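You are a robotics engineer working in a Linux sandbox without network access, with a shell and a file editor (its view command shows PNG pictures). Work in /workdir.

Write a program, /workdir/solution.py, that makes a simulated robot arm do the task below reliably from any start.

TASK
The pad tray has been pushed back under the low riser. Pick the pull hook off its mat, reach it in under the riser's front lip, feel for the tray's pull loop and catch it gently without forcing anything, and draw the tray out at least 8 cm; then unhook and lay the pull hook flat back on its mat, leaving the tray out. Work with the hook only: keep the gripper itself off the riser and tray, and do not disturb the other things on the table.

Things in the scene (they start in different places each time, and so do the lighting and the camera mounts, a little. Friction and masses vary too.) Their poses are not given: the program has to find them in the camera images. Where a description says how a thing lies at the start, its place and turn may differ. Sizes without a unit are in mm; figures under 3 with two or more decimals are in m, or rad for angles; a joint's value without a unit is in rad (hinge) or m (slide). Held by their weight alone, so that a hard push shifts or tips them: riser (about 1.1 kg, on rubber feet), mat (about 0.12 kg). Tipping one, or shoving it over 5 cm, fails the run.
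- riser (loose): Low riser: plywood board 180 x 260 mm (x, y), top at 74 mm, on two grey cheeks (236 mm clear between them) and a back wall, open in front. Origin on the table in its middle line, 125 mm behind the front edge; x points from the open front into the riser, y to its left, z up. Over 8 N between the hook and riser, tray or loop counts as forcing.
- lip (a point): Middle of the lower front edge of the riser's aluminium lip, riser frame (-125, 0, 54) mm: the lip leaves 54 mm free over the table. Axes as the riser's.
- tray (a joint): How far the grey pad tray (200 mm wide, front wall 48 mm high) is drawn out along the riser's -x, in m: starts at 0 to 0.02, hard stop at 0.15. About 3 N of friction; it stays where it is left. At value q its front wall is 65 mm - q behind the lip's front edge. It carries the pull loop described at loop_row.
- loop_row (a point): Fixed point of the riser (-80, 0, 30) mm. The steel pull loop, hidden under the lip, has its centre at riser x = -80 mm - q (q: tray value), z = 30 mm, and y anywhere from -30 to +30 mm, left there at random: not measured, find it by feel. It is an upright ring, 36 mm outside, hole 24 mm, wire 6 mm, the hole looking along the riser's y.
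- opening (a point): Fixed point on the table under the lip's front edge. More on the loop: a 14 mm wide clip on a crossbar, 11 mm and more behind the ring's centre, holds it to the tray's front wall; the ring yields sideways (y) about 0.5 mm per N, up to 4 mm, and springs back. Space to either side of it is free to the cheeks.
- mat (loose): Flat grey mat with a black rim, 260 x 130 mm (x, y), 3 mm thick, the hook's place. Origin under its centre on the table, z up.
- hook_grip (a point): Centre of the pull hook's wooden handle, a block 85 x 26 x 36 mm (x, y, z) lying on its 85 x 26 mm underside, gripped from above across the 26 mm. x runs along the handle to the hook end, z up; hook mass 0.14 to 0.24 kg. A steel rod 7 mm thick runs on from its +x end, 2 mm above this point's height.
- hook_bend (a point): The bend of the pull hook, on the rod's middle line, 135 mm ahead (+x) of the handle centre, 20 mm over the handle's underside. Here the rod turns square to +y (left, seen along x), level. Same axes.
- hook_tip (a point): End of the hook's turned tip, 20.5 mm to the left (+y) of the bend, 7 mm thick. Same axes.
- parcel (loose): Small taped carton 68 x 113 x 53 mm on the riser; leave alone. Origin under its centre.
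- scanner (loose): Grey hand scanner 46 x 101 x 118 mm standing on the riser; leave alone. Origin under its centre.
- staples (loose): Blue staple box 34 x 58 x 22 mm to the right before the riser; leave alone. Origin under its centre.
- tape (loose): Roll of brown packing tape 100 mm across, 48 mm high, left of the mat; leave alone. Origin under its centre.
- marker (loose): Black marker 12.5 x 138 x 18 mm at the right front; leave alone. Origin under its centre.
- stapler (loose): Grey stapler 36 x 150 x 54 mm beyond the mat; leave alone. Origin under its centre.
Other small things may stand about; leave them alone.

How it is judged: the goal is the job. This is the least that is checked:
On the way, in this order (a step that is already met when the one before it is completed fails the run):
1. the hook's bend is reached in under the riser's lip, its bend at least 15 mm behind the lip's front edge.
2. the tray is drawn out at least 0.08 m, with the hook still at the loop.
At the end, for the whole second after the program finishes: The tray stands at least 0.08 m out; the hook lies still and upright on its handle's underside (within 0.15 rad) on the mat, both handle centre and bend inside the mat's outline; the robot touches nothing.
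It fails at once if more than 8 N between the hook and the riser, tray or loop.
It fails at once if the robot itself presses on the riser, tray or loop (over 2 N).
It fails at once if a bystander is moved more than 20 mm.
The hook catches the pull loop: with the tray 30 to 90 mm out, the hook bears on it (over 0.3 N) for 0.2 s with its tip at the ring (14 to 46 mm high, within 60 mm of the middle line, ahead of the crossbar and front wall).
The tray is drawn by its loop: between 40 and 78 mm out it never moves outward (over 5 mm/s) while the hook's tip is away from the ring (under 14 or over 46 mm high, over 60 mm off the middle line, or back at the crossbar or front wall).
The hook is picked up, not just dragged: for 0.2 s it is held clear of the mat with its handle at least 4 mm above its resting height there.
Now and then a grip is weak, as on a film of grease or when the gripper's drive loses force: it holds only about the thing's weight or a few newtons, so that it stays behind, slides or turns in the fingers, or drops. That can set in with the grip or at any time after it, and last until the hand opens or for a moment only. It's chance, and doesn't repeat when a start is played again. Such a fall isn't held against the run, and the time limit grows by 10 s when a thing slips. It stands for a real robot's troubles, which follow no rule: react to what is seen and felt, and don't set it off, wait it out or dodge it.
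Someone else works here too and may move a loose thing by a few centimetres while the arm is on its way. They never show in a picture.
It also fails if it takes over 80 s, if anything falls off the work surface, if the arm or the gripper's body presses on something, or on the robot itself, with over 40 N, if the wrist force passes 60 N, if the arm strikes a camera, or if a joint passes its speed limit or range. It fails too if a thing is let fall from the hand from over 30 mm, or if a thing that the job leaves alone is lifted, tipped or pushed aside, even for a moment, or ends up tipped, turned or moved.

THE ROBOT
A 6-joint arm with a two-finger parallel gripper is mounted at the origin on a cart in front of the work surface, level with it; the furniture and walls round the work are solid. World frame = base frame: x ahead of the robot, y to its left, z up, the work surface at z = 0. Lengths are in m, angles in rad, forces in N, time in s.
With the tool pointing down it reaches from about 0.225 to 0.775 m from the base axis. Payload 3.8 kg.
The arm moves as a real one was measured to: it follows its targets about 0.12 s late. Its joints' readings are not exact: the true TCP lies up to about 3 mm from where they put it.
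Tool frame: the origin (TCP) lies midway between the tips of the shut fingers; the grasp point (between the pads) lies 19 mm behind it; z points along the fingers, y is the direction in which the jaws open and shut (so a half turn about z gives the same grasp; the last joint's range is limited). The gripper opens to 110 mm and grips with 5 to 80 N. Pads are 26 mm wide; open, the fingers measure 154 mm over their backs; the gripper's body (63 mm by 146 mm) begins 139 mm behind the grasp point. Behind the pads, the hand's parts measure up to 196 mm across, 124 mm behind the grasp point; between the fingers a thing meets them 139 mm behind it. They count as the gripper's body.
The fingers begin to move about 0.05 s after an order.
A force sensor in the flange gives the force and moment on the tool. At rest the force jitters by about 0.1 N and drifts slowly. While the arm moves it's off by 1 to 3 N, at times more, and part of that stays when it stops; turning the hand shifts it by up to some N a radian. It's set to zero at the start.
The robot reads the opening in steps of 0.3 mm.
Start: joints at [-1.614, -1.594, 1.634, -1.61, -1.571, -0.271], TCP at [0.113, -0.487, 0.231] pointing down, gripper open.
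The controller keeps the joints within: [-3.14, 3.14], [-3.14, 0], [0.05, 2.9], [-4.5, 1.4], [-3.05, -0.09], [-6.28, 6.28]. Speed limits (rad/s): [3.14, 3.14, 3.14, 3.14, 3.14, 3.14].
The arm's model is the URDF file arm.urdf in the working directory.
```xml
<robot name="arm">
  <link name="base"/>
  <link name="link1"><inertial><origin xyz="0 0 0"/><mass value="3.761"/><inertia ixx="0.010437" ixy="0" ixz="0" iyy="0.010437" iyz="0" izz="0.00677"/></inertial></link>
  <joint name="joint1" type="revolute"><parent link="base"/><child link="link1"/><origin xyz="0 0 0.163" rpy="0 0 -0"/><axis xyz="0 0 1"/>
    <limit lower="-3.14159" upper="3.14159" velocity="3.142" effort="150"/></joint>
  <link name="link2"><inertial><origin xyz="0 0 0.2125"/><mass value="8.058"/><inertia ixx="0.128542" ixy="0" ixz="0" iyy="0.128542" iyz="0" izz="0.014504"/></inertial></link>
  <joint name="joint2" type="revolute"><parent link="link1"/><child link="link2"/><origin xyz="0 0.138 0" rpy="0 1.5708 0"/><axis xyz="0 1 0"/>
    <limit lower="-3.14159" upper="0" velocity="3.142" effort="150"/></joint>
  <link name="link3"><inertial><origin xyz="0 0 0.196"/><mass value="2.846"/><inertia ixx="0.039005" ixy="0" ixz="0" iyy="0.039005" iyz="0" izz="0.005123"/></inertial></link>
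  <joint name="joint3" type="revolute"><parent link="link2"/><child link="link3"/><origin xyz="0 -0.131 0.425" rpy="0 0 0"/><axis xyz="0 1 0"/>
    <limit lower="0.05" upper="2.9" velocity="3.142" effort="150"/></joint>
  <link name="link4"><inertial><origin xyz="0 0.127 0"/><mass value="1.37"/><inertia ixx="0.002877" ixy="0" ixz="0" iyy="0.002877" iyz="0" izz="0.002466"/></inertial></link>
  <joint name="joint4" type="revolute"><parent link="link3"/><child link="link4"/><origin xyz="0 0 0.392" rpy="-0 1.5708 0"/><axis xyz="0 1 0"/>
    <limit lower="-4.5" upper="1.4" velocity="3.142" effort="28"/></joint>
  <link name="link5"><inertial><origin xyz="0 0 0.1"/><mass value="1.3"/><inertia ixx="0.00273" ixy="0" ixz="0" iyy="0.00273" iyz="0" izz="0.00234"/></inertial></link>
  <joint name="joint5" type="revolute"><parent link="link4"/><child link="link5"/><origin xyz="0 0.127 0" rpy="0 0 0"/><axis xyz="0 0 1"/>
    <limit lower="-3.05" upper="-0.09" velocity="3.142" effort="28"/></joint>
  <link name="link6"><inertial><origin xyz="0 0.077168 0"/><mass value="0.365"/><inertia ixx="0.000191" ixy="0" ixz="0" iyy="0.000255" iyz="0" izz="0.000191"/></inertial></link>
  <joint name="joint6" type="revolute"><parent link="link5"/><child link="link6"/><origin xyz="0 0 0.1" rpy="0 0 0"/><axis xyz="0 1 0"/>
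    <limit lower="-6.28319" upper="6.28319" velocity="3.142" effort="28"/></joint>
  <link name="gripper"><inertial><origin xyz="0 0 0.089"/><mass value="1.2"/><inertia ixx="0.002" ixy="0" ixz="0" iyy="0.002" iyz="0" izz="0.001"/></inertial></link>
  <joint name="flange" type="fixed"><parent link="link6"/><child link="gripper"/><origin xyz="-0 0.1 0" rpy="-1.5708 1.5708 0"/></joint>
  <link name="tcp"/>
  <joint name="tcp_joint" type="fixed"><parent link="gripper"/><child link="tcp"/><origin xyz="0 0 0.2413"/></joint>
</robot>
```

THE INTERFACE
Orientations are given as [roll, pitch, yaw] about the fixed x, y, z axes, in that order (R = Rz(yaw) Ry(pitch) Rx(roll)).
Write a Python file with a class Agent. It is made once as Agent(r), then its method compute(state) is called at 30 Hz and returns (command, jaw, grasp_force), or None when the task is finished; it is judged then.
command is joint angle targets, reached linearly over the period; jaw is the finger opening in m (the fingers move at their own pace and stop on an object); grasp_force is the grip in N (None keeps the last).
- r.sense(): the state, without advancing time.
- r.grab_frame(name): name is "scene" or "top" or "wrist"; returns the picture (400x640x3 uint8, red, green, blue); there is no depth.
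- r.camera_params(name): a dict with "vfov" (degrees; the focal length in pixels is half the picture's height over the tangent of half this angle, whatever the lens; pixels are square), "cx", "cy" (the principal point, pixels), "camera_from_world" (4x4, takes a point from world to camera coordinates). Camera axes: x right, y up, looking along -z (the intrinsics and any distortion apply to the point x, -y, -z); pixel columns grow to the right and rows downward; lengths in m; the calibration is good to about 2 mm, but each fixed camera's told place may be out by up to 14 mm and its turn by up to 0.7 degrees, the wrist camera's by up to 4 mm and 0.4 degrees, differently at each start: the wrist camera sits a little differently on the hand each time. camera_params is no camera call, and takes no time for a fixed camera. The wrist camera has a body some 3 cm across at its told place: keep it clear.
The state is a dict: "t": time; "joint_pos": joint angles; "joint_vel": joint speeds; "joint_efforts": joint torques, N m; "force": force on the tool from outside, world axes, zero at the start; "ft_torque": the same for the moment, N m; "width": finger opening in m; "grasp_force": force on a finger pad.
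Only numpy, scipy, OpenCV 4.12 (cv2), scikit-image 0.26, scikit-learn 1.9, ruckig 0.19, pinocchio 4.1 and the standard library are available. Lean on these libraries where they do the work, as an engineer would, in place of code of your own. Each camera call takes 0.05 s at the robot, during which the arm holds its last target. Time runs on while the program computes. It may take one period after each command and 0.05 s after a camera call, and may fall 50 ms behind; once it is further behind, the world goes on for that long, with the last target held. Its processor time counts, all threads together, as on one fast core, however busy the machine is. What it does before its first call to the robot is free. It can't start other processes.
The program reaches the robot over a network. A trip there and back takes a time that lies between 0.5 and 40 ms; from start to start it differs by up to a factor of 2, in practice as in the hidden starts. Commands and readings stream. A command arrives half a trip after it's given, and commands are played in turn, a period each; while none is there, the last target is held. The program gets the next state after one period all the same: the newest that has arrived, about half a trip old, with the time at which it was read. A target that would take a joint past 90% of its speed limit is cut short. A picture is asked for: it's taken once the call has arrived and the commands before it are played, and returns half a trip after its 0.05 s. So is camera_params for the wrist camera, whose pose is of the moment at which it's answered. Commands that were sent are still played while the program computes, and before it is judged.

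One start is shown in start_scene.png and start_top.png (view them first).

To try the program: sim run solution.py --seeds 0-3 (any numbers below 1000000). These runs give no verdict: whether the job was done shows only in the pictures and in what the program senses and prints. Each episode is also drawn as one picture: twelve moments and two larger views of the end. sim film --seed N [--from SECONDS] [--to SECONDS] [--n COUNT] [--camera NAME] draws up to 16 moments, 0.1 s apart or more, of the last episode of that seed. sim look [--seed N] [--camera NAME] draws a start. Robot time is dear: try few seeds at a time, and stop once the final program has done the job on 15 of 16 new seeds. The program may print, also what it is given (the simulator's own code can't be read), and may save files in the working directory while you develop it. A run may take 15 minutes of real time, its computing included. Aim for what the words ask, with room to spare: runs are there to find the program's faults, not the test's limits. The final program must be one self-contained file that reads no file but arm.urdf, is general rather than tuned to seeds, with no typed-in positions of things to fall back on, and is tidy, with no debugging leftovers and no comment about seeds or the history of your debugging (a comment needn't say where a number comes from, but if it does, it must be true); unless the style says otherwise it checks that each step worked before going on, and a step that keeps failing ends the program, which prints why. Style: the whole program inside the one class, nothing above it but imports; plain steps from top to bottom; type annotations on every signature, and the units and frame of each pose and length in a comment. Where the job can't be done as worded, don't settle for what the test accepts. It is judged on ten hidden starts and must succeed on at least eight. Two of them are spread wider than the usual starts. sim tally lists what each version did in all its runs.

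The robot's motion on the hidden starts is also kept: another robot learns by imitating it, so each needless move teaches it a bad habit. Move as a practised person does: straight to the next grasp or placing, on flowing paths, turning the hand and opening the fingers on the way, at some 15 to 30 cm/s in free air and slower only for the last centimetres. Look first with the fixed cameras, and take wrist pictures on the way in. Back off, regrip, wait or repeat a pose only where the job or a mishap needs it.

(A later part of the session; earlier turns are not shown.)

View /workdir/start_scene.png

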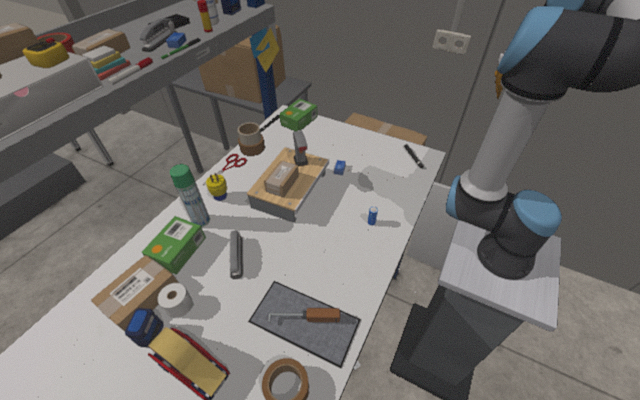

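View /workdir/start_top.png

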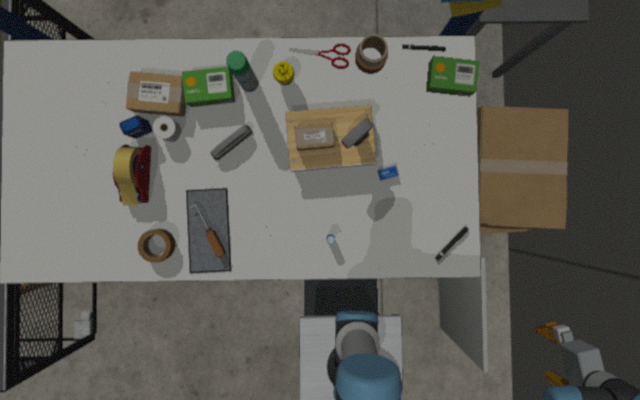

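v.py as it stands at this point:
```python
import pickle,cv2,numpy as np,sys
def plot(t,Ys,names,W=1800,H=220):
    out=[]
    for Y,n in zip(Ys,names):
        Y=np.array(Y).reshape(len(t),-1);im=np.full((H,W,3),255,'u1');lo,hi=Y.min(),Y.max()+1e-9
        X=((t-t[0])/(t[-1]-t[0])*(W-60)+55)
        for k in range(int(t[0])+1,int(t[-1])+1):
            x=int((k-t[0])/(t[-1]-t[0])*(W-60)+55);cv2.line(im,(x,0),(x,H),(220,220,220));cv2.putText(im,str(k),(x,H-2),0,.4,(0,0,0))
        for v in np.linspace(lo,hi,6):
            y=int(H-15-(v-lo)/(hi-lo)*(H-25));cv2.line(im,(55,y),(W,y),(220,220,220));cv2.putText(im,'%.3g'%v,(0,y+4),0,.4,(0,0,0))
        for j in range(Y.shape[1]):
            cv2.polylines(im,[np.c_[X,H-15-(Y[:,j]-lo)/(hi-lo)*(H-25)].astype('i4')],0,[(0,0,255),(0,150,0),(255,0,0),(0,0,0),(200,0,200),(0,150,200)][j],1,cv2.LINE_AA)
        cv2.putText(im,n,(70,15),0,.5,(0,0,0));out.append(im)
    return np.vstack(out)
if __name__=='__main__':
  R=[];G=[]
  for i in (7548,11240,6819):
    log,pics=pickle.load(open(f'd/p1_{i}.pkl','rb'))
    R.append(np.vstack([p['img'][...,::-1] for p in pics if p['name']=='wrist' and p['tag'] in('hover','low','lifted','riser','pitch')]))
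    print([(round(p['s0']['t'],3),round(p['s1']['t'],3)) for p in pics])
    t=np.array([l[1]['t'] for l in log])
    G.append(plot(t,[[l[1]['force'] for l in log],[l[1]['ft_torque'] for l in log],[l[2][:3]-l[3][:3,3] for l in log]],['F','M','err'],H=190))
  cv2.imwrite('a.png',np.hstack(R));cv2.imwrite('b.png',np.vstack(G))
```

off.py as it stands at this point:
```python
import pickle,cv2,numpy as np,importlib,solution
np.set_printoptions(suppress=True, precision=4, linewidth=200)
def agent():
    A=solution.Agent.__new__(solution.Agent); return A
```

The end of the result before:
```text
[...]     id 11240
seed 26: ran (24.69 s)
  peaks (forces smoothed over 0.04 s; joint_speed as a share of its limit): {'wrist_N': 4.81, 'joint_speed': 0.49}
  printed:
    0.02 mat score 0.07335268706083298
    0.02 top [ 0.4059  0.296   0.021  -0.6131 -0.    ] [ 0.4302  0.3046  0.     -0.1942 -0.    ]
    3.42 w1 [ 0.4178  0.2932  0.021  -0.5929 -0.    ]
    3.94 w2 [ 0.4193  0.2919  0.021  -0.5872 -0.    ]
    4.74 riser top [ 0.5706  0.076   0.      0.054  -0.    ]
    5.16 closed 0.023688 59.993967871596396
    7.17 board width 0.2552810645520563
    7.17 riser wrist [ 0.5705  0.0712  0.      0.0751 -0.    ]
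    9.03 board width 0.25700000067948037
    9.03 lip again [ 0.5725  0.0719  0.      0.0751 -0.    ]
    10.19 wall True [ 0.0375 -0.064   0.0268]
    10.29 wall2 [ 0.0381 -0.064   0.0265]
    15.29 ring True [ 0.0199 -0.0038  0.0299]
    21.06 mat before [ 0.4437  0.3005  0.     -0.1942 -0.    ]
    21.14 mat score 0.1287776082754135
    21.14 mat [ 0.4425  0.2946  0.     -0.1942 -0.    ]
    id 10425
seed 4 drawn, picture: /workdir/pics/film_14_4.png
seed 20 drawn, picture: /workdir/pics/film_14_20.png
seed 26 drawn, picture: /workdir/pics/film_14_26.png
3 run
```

```bash
cd /workdir; cat > show.py <<'E'
import pickle,sys,cv2,numpy as np
from v import plot
I=[];G=[]
for i in sys.argv[1:]:
    L,P,N=pickle.load(open(f'd/r_{i}.pkl','rb'))
    for p in P[1:]:
        im=p['view'][0][...,::-1].copy();cv2.putText(im,'%s %s %.2f'%(i,p['who'],p['t']),(5,390),0,.7,(0,0,255),2);I.append(im)
    L=[l for l in L if l['st']['t']>5]
    if len(L)<10: continue
    t=np.array([l['st']['t'] for l in L])
    H=np.array([l['hand'][:3,3] for l in L]);sp=np.r_[0,np.linalg.norm(np.diff(H,axis=0),axis=1)/np.maximum(np.diff(t),1e-3)]
    G.append(plot(t,[[l['st']['force'] for l in L],[l['push'] for l in L],[np.clip(l['bend'],-.12,.12) for l in L],sp],['F','push','bend','speed'],H=210))
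while len(I)%4: I.append(I[0]*0)
a=np.vstack([np.hstack(I[i:i+4]) for i in range(0,len(I),4)]);cv2.imwrite('a.png',cv2.resize(a,None,fx=.75,fy=.75,interpolation=cv2.INTER_AREA))
if G: cv2.imwrite('b.png',np.vstack(G))
E
python show.py 7548 11240 10425
```

View /workdir/a.png

View /workdir/b.png

View /workdir/pics/film_14_26.png

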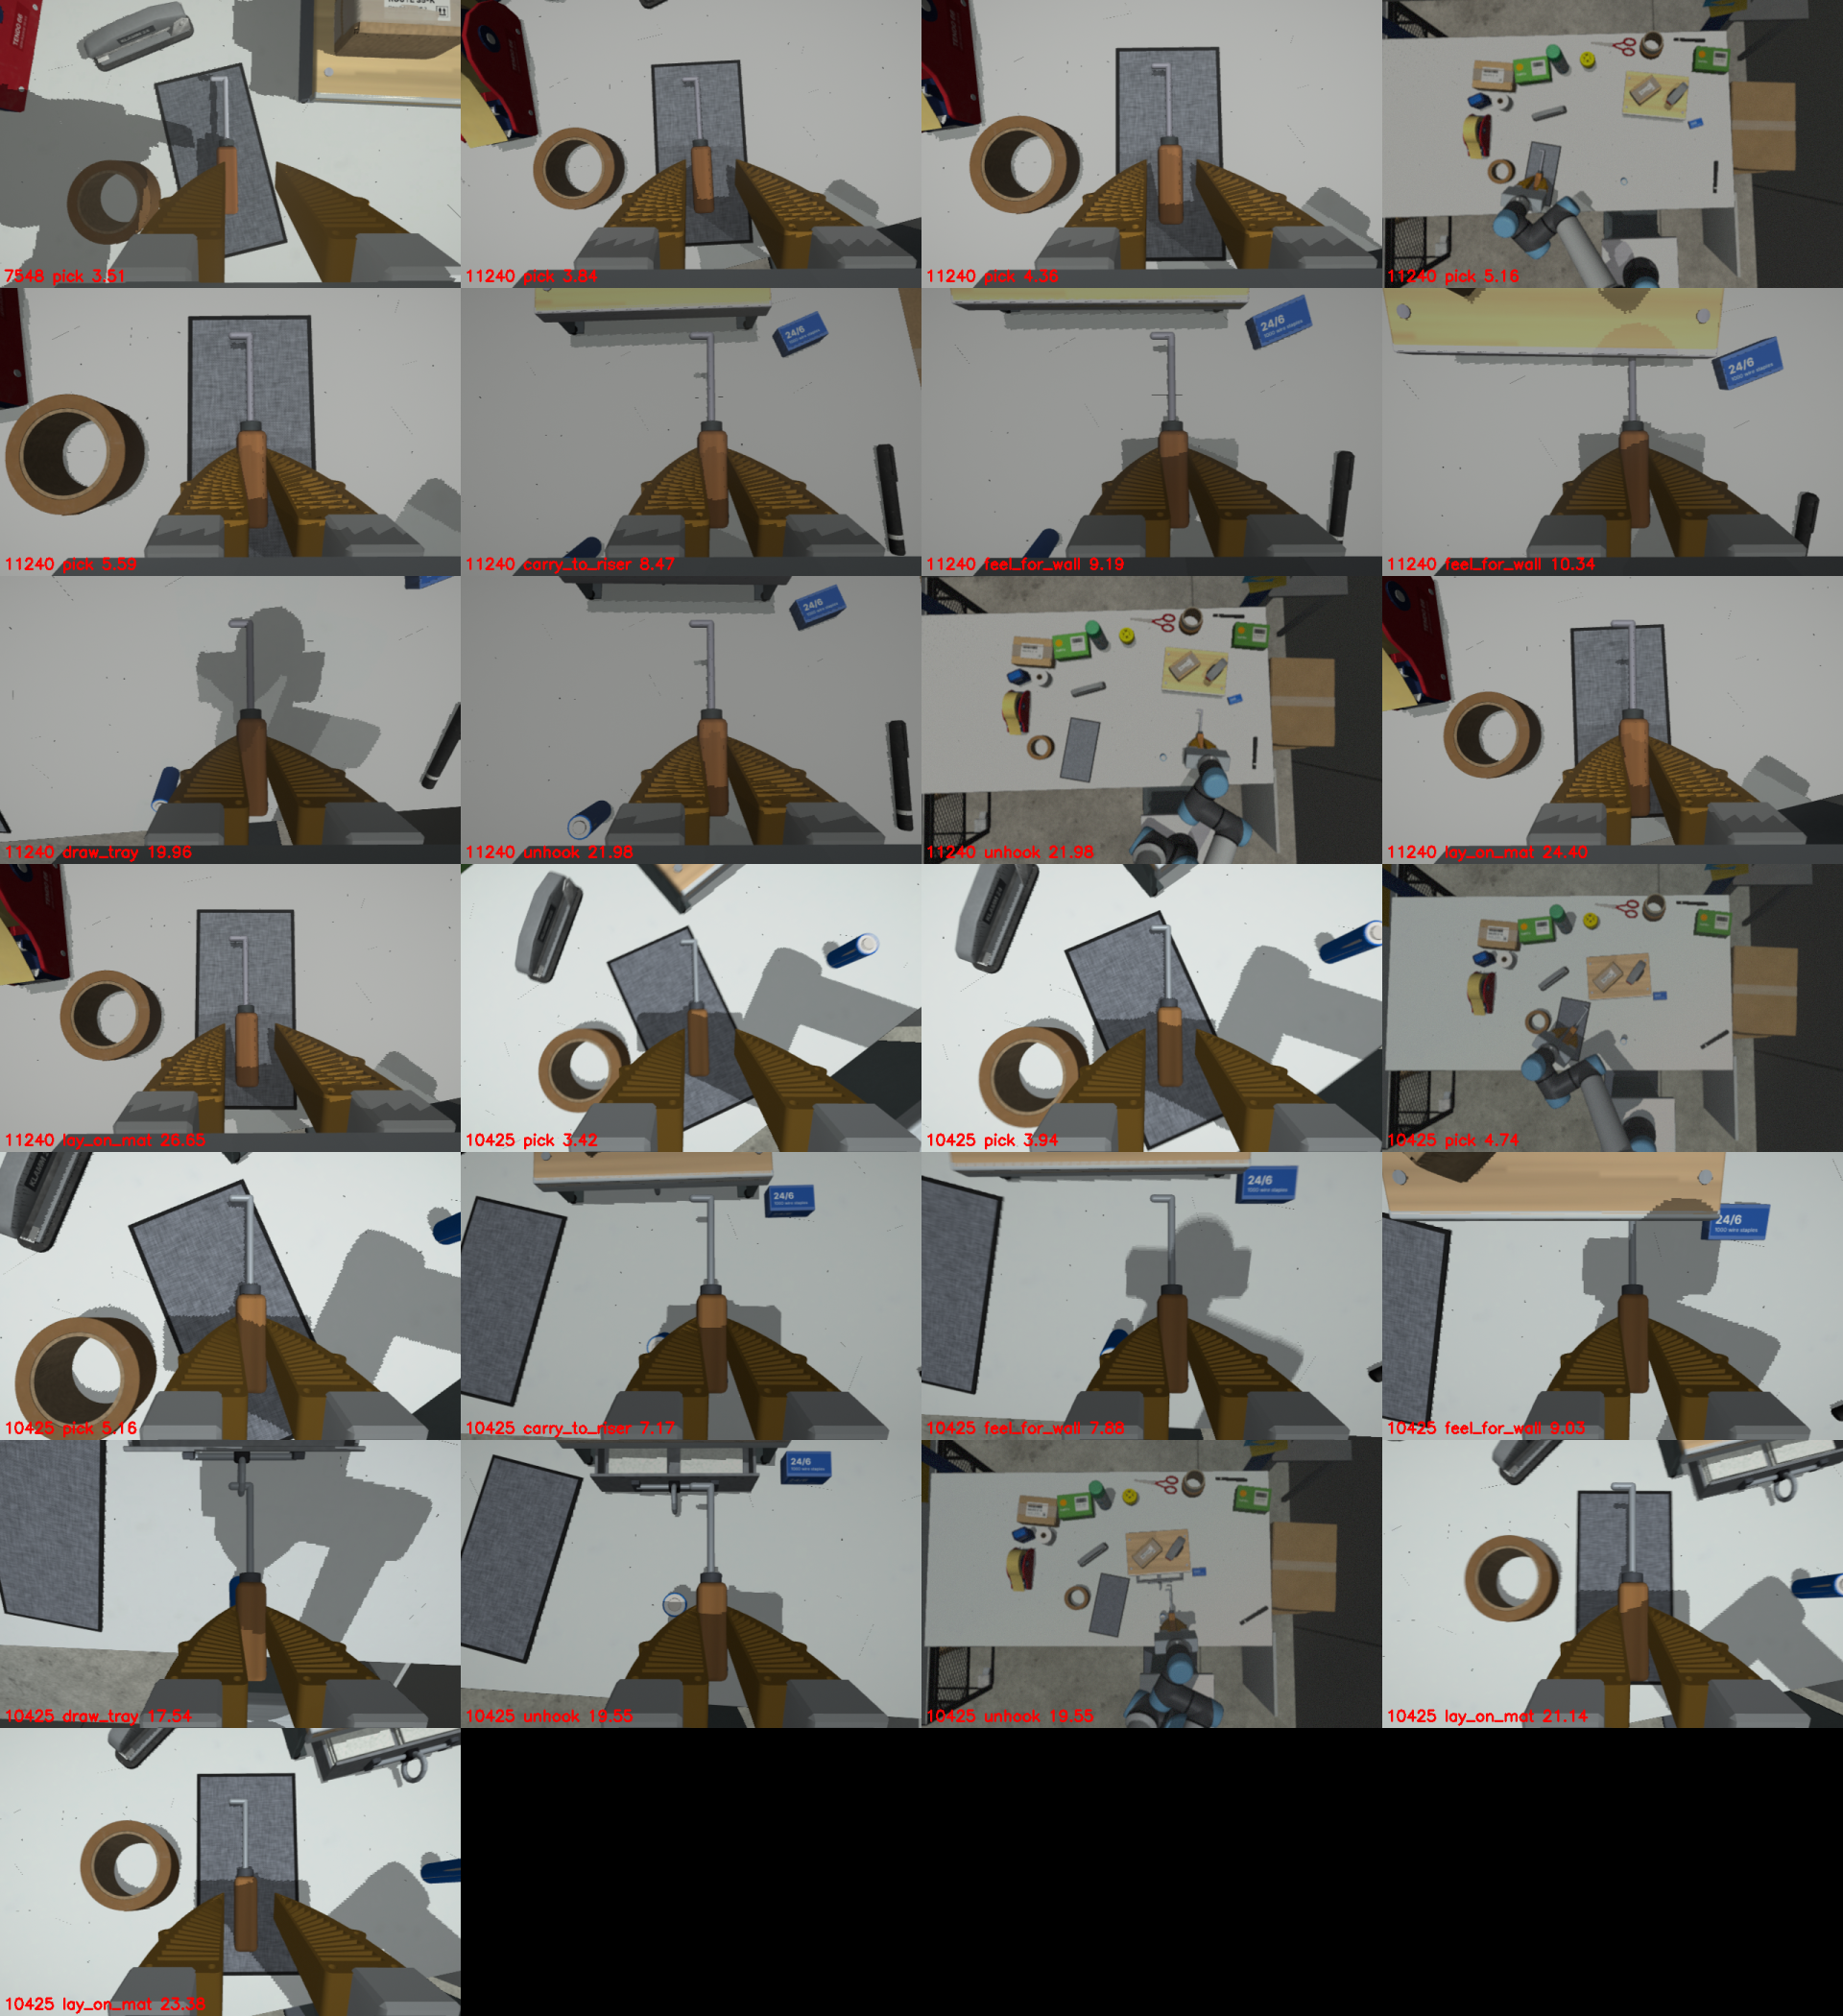

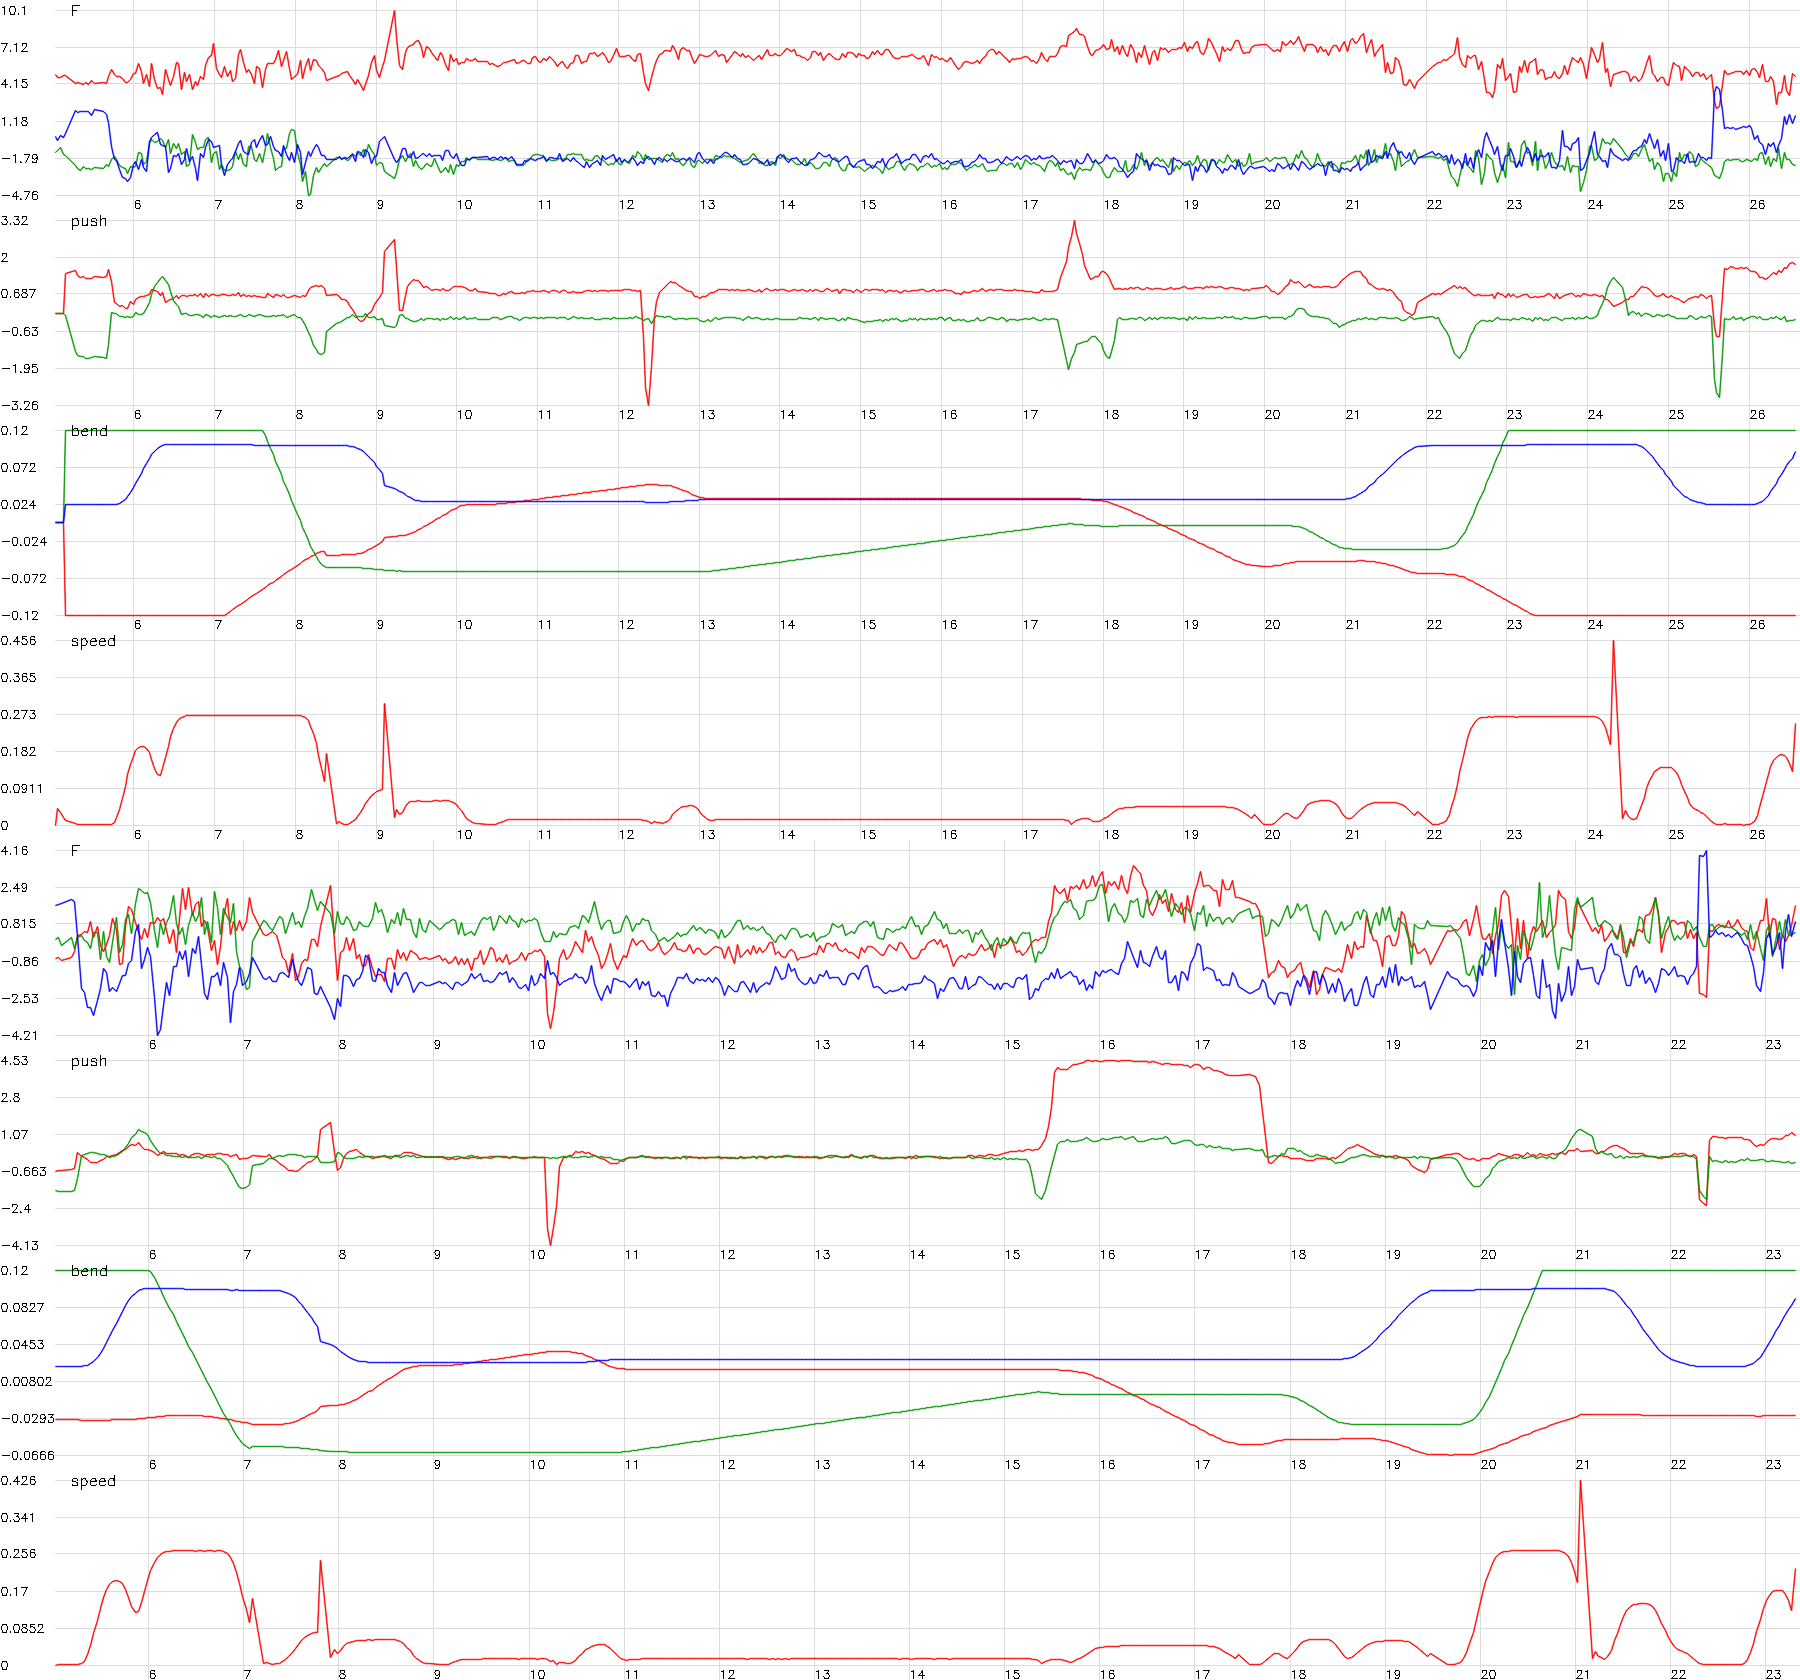

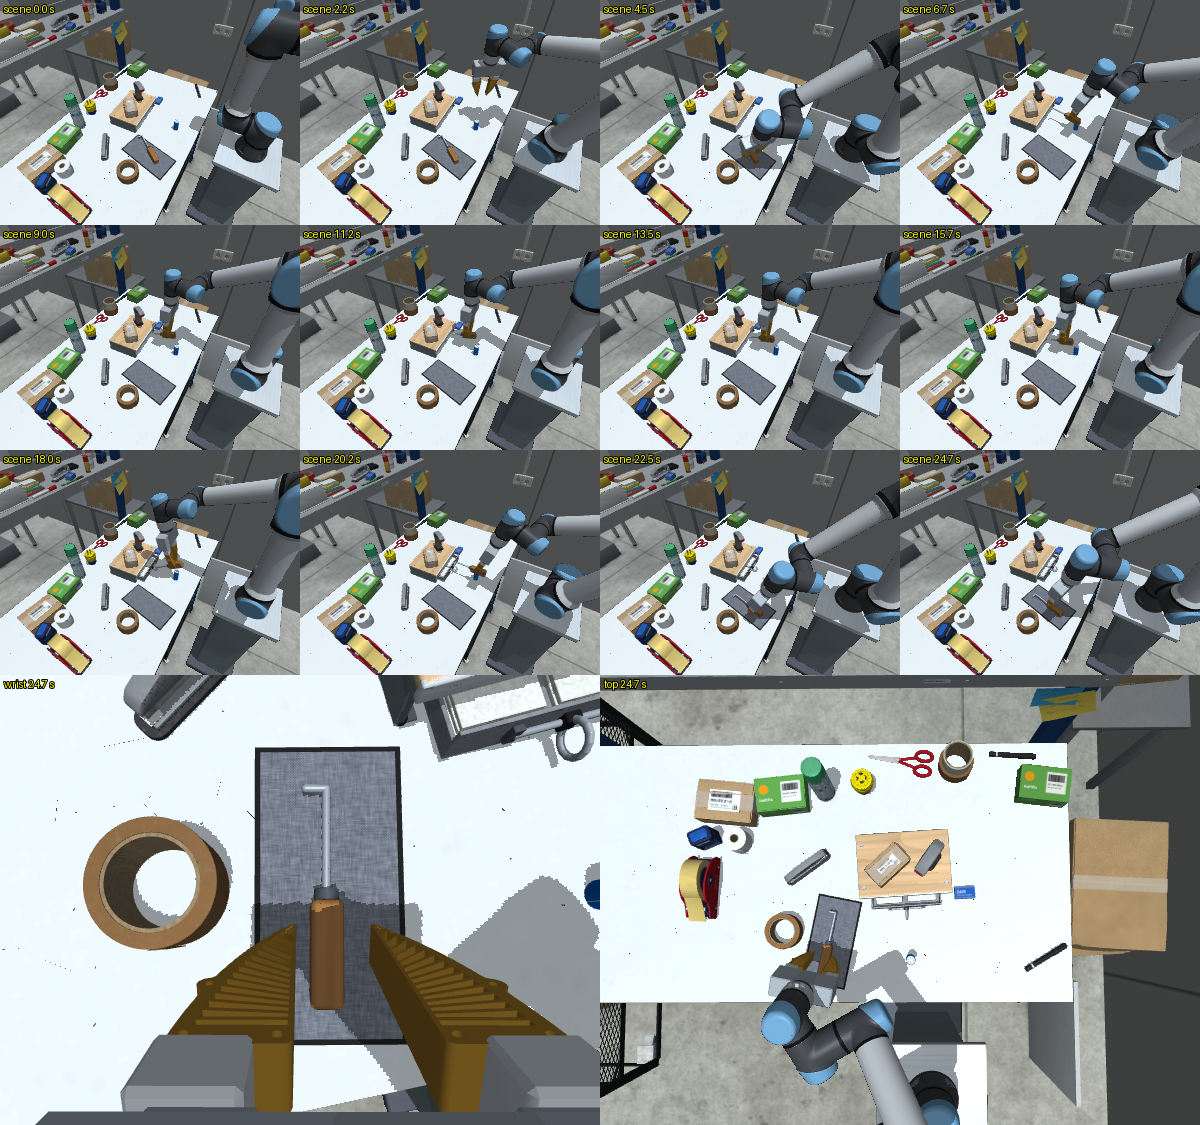

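```bash
cd /workdir; python - <<'E'
from off import *
A=agent();L,P,N=pickle.load(open('d/r_10425.pkl','rb'))
R=[]
for k,z in ((8,.03),(9,.03),(9,.048),(13,.03)):
    p=P[min(k,len(P)-1)];print(p['who'],p['name'])
    grid=np.array([[0,-.00025,.02],[-.00025,0,.15],[0,0,z],[0,0,1]])
    im=cv2.warpPerspective(p['view'][0][...,::-1],p['view'][1]@p['riser']@grid,(1200,400),flags=cv2.INTER_CUBIC|cv2.WARP_INVERSE_MAP)
    im=np.clip(im*1.3,0,255).astype('u1')
    im[::40,::4]=(0,0,255);im[::4,::40]=(0,0,255);im[80,:]=(0,255,0);im[:,600]=(0,255,0);R.append(im)
cv2.imwrite('a.png',np.vstack(R))
for l in L:
    t=l['st']['t']
    if 10.05<t<10.5 or 15.1<t<15.7 or 16.4<t<16.6: print(round(t,3),l['st']['force'],l['st']['ft_torque'],l['push'],l['bend'])
E
```

View /workdir/a.png

```text
draw_tray wrist
unhook wrist
unhook wrist
lay_on_mat wrist
10.058 [-0.3778  1.0571 -1.9479] [0.0031 0.0128 0.027 ] [-0.0506  0.0166] [ 0.0357 -0.064   0.0268]
10.092 [-0.4457  0.9722 -1.8323] [-0.0088  0.0078  0.0375] [-0.0358 -0.029 ] [ 0.0362 -0.064   0.0268]
10.125 [-0.3227  0.4706 -1.4388] [-0.0093  0.0074  0.0524] [-0.0344 -0.0311] [ 0.0366 -0.064   0.0268]
10.158 [-0.6704  0.0371 -1.6347] [-0.0105  0.0084  0.0466] [-0.0384 -0.0351] [ 0.0371 -0.064   0.0268]
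10.192 [-3.2476  0.0124 -0.8299] [-0.0819  0.8927  0.0915] [-3.3472 -0.0534] [ 0.0375 -0.064   0.0268]
10.225 [-3.9034  0.0292 -1.4722] [-0.103   1.0992  0.082 ] [-4.1271 -0.0735] [ 0.0377 -0.0639  0.0266]
10.258 [-3.2124  0.4566 -1.3867] [-0.073   0.8793  0.071 ] [-3.3038 -0.0235] [ 0.0381 -0.0639  0.0266]
10.292 [-2.0824  0.1964 -1.5909] [-0.0703  0.6187  0.0654] [-2.3343 -0.0865] [ 0.0381 -0.064   0.0265]
10.325 [-0.7619  0.363  -1.946 ] [-0.0231  0.1191  0.047 ] [-0.4631 -0.0509] [ 0.0379 -0.064   0.0265]
10.358 [-0.3578  0.352  -1.7654] [0.0015 0.01   0.0336] [-0.0481  0.0102] [ 0.0377 -0.064   0.0266]
10.392 [-0.7973  0.3251 -1.7521] [0.0087 0.0046 0.0351] [-0.0249  0.0352] [ 0.0376 -0.0639  0.0266]
10.425 [-0.6338  0.6706 -1.6561] [ 0.0015 -0.0174  0.0389] [0.055  0.0022] [ 0.0374 -0.0639  0.0266]
10.458 [-0.364   0.7061 -1.6547] [-0.002  -0.0216  0.0517] [ 0.0701 -0.012 ] [ 0.0372 -0.0639  0.0267]
10.492 [ 0.0402  0.7406 -1.4137] [ 0.0006 -0.0673  0.0414] [ 0.2406 -0.0151] [ 0.0369 -0.0639  0.0267]
15.125 [-0.4644 -0.0456 -1.6467] [-0.0188 -0.074   0.0081] [ 0.2665 -0.09  ] [ 0.0199 -0.0061  0.0299]
15.158 [-0.3953  0.2491 -1.5902] [-0.0318 -0.0827  0.0022] [ 0.2956 -0.1405] [ 0.0199 -0.0056  0.0299]
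15.192 [-0.6008  0.4233 -1.7154] [-0.0279 -0.0643  0.0076] [ 0.228 -0.121] [ 0.0199 -0.0051  0.0299]
15.225 [-0.4376  0.3983 -1.4897] [-0.0237 -0.0945  0.0137] [ 0.3417 -0.1138] [ 0.0199 -0.0047  0.0299]
15.258 [-0.2001  0.4167 -2.6028] [-0.0881 -0.0957 -0.0048] [ 0.3282 -0.3537] [ 0.0199 -0.0042  0.0299]
15.292 [ 0.0018 -0.3909 -2.464 ] [-0.2579 -0.0983 -0.0565] [ 0.2906 -0.9866] [ 0.0199 -0.0038  0.0299]
15.325 [ 0.1327 -0.9431 -2.0883] [-0.4523 -0.1219 -0.1074] [ 0.3238 -1.7174] [ 0.0199 -0.0034  0.0299]
15.358 [ 0.0526 -0.4244 -2.2092] [-0.4832 -0.1324 -0.1581] [ 0.3544 -1.8372] [ 0.0199 -0.0031  0.0299]
15.392 [ 0.1846 -0.5081 -1.8389] [-0.5182 -0.1788 -0.146 ] [ 0.5169 -1.9804] [ 0.0199 -0.0031  0.0299]
15.425 [ 0.1903 -0.2666 -1.6341] [-0.3968 -0.2655 -0.0979] [ 0.8731 -1.5534] [ 0.0199 -0.0034  0.0299]
15.458 [ 0.9328  0.2717 -1.6779] [-0.2398 -0.3961 -0.051 ] [ 1.4031 -1.0055] [ 0.0198 -0.0038  0.0299]
15.492 [ 1.3419  0.7945 -1.3899] [-0.0767 -0.6243 -0.0103] [ 2.2988 -0.4617] [ 0.0196 -0.0041  0.0299]
15.525 [ 2.5751  1.0875 -1.6648] [ 0.099  -1.0563  0.0395] [3.9585 0.0723] [ 0.0194 -0.0044  0.03  ]
15.558 [ 2.2753  1.2338 -1.2068] [ 0.2314 -1.099   0.0709] [4.159  0.5539] [ 0.0192 -0.0048  0.0301]
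15.592 [ 2.1731  1.5687 -1.6401] [ 0.2688 -1.0803  0.0974] [4.1015 0.6989] [ 0.0189 -0.0051  0.0301]
15.625 [ 2.4197  1.8489 -1.5272] [ 0.2764 -1.0824  0.0959] [4.1103 0.7266] [ 0.0187 -0.0054  0.0302]
15.658 [ 1.8996  1.7909 -1.4036] [ 0.2935 -1.0771  0.1259] [4.0896 0.7914] [ 0.0184 -0.0055  0.0302]
15.692 [ 2.5185  1.9253 -1.3188] [ 0.2704 -1.1152  0.0885] [4.2177 0.695 ] [ 0.0182 -0.0056  0.0302]
16.425 [ 3.0858  1.1815 -0.3793] [ 0.3137 -1.5715  0.0534] [4.4562 0.6988] [-0.0095 -0.0057  0.0298]
16.458 [ 2.5415  1.0915 -0.9093] [ 0.318  -1.5963  0.0599] [4.4685 0.7061] [-0.0111 -0.0057  0.0298]
16.492 [ 2.3301  1.9269 -0.9568] [ 0.3384 -1.6153  0.05  ] [4.4645 0.7725] [-0.0127 -0.0057  0.0297]
16.525 [ 1.4293  1.6361 -1.0987] [ 0.3475 -1.6207  0.0571] [4.4092 0.8016] [-0.0143 -0.0057  0.0297]
16.558 [ 1.2068  1.9514 -0.6448] [ 0.3632 -1.651   0.0695] [4.4444 0.8481] [-0.0159 -0.0057  0.0297]
16.592 [ 1.6095  2.3498 -0.1986] [ 0.3573 -1.6601  0.0789] [4.3992 0.8233] [-0.0175 -0.0057  0.0297]
```

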